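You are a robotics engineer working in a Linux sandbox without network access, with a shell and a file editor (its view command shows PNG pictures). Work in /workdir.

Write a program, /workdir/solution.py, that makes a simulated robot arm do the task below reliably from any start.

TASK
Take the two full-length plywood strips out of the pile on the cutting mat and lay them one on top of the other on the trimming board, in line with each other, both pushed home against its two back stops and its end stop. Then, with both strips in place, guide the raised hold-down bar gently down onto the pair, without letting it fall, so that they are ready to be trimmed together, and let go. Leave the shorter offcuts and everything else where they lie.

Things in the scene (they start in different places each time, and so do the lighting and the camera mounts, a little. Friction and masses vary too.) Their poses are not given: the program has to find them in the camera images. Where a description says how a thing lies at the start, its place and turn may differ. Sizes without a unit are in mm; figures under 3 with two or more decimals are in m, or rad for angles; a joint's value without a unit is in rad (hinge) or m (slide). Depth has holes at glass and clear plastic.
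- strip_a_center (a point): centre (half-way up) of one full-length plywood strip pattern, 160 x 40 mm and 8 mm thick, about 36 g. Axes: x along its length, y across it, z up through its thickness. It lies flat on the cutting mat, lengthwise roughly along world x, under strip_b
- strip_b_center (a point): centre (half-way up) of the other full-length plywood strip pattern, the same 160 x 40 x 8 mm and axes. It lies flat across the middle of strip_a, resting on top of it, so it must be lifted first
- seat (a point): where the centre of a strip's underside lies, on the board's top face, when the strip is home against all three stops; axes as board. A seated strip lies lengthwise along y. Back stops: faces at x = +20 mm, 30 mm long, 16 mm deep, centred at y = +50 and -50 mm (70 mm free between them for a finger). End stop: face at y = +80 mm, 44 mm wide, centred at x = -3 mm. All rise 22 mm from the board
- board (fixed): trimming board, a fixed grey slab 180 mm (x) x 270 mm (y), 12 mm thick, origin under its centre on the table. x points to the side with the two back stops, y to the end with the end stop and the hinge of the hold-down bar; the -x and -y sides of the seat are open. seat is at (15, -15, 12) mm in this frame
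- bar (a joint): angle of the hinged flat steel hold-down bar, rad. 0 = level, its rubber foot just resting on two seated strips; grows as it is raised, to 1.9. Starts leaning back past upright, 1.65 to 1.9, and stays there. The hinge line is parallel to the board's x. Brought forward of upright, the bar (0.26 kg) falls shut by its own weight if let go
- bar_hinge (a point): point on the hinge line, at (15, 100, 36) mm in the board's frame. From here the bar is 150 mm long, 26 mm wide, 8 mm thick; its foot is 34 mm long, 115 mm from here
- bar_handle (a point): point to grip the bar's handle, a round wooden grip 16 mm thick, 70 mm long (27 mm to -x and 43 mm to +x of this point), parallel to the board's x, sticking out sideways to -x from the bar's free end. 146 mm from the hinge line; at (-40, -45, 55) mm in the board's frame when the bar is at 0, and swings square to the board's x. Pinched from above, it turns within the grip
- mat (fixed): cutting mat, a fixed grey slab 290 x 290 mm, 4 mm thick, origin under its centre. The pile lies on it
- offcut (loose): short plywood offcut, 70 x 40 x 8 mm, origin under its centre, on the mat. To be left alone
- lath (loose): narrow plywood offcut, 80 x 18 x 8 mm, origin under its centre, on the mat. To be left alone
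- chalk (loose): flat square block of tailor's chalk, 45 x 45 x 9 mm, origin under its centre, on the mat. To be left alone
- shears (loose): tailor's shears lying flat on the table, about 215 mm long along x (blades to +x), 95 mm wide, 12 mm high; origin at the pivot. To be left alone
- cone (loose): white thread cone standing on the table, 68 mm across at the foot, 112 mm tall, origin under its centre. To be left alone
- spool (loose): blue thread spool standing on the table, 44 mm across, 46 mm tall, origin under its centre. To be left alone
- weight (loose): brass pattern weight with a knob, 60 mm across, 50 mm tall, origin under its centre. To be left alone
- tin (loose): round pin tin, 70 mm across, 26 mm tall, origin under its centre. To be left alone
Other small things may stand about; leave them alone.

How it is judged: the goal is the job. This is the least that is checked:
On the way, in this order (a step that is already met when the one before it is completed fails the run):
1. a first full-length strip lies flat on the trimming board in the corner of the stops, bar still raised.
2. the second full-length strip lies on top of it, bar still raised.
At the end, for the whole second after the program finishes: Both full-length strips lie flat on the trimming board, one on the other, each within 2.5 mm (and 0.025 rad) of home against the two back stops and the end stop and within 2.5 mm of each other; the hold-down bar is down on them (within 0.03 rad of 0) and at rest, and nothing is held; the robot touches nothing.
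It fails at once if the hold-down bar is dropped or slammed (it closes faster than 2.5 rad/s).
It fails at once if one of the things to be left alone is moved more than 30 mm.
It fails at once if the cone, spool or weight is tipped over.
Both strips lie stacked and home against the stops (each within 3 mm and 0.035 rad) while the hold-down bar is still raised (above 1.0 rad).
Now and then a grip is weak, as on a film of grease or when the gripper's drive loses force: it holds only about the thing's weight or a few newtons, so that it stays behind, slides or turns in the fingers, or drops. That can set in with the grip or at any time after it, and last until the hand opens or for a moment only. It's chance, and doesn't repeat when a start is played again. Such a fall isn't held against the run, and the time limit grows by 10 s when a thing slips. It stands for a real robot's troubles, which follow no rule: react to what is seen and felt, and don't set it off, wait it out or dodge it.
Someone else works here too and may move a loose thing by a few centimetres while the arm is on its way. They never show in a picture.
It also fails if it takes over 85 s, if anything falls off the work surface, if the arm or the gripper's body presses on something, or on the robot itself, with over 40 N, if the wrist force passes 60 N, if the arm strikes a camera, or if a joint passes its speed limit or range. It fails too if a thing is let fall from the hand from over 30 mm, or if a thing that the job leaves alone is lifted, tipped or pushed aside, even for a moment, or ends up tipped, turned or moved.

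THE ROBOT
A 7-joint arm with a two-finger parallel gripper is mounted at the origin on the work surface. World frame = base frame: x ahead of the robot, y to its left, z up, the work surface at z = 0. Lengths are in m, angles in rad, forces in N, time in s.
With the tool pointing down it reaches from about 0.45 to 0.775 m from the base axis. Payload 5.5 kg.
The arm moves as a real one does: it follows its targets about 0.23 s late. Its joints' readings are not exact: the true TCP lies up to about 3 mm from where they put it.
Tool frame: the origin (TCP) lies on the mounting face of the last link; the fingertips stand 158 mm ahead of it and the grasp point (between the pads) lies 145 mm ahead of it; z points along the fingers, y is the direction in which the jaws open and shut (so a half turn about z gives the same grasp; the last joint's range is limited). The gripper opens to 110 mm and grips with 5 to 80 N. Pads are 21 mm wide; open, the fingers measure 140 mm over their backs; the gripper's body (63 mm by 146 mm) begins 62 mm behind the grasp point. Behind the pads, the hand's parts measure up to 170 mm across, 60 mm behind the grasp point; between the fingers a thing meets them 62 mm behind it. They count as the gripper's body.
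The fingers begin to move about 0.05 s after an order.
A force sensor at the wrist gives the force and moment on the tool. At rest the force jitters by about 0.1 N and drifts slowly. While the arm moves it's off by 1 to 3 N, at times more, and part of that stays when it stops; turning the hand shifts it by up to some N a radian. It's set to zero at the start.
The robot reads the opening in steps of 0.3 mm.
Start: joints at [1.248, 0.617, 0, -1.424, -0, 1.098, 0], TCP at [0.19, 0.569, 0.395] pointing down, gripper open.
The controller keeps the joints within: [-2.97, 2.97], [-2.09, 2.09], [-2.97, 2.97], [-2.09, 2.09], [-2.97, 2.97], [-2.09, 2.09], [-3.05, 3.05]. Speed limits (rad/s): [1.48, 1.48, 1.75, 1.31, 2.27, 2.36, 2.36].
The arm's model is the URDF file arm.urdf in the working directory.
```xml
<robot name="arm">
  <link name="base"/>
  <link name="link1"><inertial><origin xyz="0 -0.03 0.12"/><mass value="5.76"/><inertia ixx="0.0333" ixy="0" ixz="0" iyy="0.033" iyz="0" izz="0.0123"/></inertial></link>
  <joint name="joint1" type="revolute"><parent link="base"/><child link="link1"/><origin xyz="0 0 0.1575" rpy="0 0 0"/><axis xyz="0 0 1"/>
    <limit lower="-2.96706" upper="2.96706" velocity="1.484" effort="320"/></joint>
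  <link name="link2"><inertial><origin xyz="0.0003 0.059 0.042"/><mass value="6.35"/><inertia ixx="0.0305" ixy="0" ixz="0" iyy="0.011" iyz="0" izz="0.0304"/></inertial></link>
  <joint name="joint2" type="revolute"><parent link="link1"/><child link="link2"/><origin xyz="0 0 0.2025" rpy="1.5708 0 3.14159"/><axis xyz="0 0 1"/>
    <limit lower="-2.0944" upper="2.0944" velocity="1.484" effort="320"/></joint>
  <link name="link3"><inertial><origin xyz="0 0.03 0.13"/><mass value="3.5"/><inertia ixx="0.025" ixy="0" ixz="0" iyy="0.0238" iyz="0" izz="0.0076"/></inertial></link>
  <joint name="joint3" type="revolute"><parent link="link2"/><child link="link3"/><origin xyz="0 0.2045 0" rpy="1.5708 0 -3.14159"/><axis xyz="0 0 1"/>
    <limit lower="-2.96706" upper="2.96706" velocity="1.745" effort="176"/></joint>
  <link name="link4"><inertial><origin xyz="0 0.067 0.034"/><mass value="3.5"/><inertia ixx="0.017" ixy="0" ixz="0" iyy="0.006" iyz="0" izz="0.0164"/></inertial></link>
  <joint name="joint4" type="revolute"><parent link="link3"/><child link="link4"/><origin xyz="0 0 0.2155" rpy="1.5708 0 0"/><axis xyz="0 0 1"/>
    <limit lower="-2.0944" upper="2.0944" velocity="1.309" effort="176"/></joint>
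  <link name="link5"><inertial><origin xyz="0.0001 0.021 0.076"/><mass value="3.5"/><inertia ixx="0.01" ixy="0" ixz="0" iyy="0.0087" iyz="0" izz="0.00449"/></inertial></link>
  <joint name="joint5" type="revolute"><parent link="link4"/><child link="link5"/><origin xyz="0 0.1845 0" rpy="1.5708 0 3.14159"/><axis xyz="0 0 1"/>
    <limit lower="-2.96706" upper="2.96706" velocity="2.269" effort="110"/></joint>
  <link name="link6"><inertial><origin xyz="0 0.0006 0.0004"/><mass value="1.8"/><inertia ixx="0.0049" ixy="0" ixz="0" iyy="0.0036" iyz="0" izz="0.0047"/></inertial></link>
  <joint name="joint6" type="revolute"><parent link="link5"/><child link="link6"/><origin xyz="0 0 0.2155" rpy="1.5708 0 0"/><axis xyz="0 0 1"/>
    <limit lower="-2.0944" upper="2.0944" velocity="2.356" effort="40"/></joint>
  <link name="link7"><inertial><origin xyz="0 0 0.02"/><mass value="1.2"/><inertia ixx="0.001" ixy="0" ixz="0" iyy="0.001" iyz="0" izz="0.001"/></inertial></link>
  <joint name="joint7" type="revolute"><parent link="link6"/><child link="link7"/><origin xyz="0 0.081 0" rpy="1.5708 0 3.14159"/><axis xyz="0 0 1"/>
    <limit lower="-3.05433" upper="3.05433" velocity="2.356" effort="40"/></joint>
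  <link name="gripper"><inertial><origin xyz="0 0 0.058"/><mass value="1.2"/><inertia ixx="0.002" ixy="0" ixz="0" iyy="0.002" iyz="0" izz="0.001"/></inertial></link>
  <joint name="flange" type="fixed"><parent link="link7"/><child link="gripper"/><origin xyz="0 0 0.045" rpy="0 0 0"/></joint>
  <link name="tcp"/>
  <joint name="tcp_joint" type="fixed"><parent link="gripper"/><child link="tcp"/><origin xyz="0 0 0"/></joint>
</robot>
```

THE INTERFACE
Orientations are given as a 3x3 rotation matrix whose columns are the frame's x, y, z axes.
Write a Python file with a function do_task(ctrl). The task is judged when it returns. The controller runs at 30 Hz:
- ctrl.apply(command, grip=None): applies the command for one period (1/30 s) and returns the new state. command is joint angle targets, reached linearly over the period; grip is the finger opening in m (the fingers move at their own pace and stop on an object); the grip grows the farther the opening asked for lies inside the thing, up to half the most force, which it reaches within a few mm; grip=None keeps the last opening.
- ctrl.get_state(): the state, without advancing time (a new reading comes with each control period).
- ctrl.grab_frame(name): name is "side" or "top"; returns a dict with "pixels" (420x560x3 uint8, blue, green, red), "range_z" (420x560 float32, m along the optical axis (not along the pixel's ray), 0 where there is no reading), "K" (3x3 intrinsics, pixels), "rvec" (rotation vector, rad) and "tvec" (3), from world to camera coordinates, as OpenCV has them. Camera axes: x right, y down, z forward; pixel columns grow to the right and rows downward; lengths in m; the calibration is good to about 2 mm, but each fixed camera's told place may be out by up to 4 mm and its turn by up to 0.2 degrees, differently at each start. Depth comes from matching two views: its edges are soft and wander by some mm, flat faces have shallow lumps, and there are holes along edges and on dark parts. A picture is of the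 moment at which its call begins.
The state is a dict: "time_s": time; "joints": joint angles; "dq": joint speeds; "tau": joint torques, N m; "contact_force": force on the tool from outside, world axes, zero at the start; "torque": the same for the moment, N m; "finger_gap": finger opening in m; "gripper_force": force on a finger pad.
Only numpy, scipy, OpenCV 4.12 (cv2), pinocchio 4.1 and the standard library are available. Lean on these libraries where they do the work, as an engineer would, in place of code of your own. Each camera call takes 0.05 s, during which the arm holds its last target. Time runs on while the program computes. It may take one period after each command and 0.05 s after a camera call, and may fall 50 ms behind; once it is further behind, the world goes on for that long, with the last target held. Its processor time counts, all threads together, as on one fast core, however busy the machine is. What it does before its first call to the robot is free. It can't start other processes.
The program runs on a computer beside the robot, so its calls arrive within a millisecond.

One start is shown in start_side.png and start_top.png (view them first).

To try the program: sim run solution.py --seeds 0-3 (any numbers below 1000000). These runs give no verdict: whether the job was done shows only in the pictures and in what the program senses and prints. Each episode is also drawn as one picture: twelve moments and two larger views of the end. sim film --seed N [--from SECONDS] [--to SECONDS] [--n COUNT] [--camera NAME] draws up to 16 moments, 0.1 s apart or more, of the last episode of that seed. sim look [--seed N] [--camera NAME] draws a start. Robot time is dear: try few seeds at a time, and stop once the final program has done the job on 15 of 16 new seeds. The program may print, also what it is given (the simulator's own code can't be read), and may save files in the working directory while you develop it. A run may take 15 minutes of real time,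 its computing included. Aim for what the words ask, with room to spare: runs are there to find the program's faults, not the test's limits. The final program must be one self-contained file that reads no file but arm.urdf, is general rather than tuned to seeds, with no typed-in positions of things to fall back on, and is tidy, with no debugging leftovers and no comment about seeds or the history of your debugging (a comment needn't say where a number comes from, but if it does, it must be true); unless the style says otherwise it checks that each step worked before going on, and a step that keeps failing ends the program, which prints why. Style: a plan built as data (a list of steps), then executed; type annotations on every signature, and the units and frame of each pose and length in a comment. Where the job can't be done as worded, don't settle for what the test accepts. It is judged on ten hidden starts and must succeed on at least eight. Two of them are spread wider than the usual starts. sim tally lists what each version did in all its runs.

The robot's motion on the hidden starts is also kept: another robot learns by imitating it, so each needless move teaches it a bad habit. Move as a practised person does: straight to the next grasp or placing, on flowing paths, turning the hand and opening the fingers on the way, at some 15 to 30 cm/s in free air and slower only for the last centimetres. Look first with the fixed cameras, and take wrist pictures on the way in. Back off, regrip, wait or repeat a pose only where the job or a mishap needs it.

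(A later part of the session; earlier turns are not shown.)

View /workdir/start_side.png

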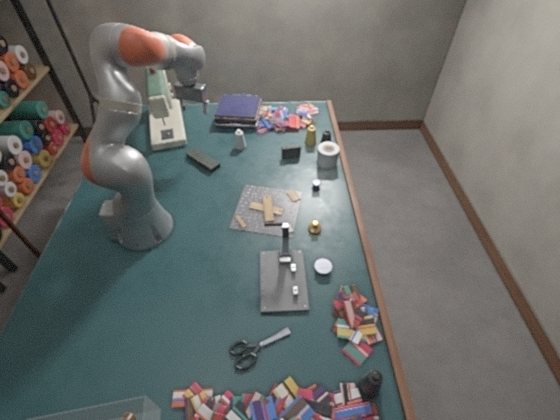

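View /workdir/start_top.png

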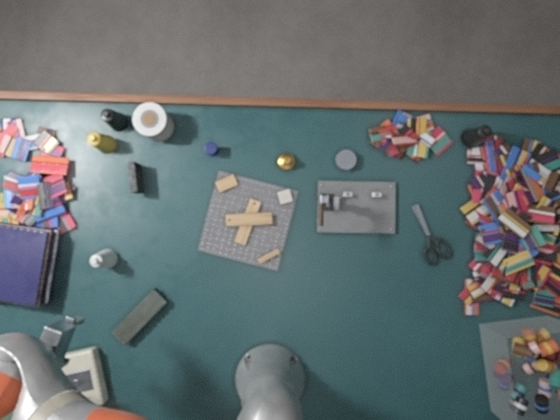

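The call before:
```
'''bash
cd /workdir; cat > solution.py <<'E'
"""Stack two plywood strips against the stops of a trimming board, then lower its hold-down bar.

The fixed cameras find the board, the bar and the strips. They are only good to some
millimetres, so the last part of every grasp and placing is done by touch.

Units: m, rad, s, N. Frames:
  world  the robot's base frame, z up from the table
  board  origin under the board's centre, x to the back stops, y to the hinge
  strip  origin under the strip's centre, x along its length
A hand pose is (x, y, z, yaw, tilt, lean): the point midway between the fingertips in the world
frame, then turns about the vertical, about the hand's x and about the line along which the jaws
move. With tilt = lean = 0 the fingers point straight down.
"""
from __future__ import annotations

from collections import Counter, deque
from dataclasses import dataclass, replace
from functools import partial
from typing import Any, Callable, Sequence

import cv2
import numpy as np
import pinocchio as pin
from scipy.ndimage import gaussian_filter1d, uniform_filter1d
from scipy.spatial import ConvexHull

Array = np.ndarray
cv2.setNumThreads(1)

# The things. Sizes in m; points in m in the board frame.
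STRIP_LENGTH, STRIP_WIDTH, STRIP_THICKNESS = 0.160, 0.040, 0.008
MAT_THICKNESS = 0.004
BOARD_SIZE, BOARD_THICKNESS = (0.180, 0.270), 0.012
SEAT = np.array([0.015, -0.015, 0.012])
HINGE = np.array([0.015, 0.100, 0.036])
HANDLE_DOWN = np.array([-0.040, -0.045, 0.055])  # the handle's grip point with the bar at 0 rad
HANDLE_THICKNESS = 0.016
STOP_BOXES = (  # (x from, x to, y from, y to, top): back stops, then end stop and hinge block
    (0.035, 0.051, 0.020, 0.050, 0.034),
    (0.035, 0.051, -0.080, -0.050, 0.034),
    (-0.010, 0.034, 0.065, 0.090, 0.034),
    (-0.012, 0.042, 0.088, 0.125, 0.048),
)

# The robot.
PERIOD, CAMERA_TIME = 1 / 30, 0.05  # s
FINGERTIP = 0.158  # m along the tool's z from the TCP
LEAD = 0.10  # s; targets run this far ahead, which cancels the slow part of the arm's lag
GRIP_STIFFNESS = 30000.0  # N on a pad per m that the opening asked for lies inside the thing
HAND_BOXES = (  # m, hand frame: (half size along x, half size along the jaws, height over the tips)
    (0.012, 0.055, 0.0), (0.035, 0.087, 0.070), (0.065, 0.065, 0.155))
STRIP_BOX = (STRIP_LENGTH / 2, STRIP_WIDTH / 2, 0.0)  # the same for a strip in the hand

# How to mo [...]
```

View /workdir/pics/a.png

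```text
0 [0.5042 0.2562] -0.147 1.89 [(array([ 0.4249, -0.2176]), np.float64(2.99), array([ 0.0054, -0.0047])), (array([ 0.4135, -0.2153]), np.float64(1.421), array([0.0091, 0.0042]))] 2 452 [ 20. 122.   2. 145.  25.  12.  53.]
0 [0.5042 0.2562] -0.148 1.9 [(array([ 0.4249, -0.2176]), np.float64(2.99), array([0.0051, 0.0301])), (array([ 0.4136, -0.2153]), np.float64(1.421), array([0.0095, 0.0446]))] 2 452 [  9. 107.   2. 142.  24.   7.  47.]
1 [ 0.583 -0.193] 0.135 1.765 [(array([0.4237, 0.2865]), np.float64(2.953), array([0.0067, 0.0032])), (array([0.4311, 0.2817]), np.float64(1.266), array([0.0132, 0.0097]))] 2 366 [  9.  93.   2. 119.  19.   6.  56.]
1 [ 0.583 -0.193] 0.135 1.76 [(array([0.4236, 0.2866]), np.float64(2.952), array([0.0058, 0.0062])), (array([0.4311, 0.2817]), np.float64(1.265), array([0.0126, 0.0259]))] 2 370 [  4.  87.   2. 123.  20.   5.  63.]
2 [0.521  0.2481] -0.121 1.74 [(array([ 0.598 , -0.2122]), np.float64(0.209), array([ 0.0063, -0.008 ])), (array([ 0.5987, -0.215 ]), np.float64(2.092), array([0.0107, 0.0554]))] 2 405 [  6. 109.   2. 136.  21.   6. 101.]
2 [0.5209 0.2481] -0.122 1.75 [(array([ 0.598 , -0.2122]), np.float64(0.209), array([ 0.0062, -0.0264])), (array([ 0.5987, -0.2151]), np.float64(2.092), array([0.0117, 0.0241]))] 2 418 [  5.  99.   2. 241.  25.  10.  59.]
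3 [ 0.5008 -0.2221] 0.025 1.92 [(array([0.4309, 0.2671]), np.float64(3.018), array([0.0041, 0.0169])), (array([0.436 , 0.2722]), np.float64(1.358), array([ 0.0089, -0.0005]))] 2 364 [  7. 108.   2. 148.  28.   8.  55.]
3 [ 0.5008 -0.2221] 0.024 1.915 [(array([0.4309, 0.267 ]), np.float64(3.017), array([ 0.0049, -0.0103])), (array([0.4361, 0.2722]), np.float64(1.358), array([ 0.0099, -0.0193]))] 2 367 [  6. 117.   2. 167.  27.   7.  48.]
4 [0.4245 0.2589] -0.129 1.695 [(array([ 0.5175, -0.1141]), np.float64(2.962), array([ 0.0044, -0.0067])), (array([ 0.5206, -0.1139]), np.float64(1.711), array([ 0.0102, -0.0628]))] 2 377 [  9. 129.   2. 154.  25.   6.  54.]
4 [0.4245 0.2589] -0.129 1.71 [(array([ 0.5175, -0.1142]), np.float64(2.963), array([ 0.005 , -0.0121])), (array([ 0.5205, -0.1139]), np.float64(1.71), array([ 0.0091, -0.05  ]))] 2 368 [  5.  99.   1. 113.  17.   4.  42.]
5 [ 0.5864 -0.1808] -0.068 1.765 [(array([0.4956, 0.3093]), np.float64(-0.066), array([ 0.0041, -0.0122]))] 1 408 [  6. 136.   2. 245.  22.   7. 126.]
5 [ 0.5865 -0.1809] -0.068 1.77 [(array([0.4956, 0.3093]), np.float64(-0.067), array([ 0.0049, -0.0294]))] 1 417 [  8. 136.   2. 324.  26.   7. 106.]
6 [0.4453 0.2647] -0.033 1.9 [(array([ 0.6069, -0.0744]), np.float64(1.191), array([ 0.0098, -0.0115])), (array([ 0.5953, -0.0824]), np.float64(2.734), array([ 0.0034, -0.0465]))] 1 420 [  6. 117.   1. 149.  24.   6.  99.]
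6 [0.4453 0.2647] -0.033 1.895 [(array([ 0.6069, -0.0744]), np.float64(1.191), array([ 0.0085, -0.0026])), (array([ 0.5953, -0.0823]), np.float64(2.735), array([ 0.0027, -0.0098]))] 1 431 [  5. 105.   1. 152.  23.   6. 104.]
7 [ 0.5705 -0.2144] -0.08 1.83 [(array([0.4826, 0.1544]), np.float64(2.76), array([0.0053, 0.0089])), (array([0.4825, 0.1576]), np.float64(1.624), array([ 0.0108, -0.0123]))] 2 445 [  6. 106.   2. 146.  24.   6.  73.]
7 [ 0.5705 -0.2144] -0.08 1.825 [(array([0.4825, 0.1544]), np.float64(2.759), array([ 0.0057, -0.0201])), (array([0.4825, 0.1576]), np.float64(1.624), array([0.0114, 0.0065]))] 2 469 [  5. 114.   2. 133.  23.   6.  75.]
```

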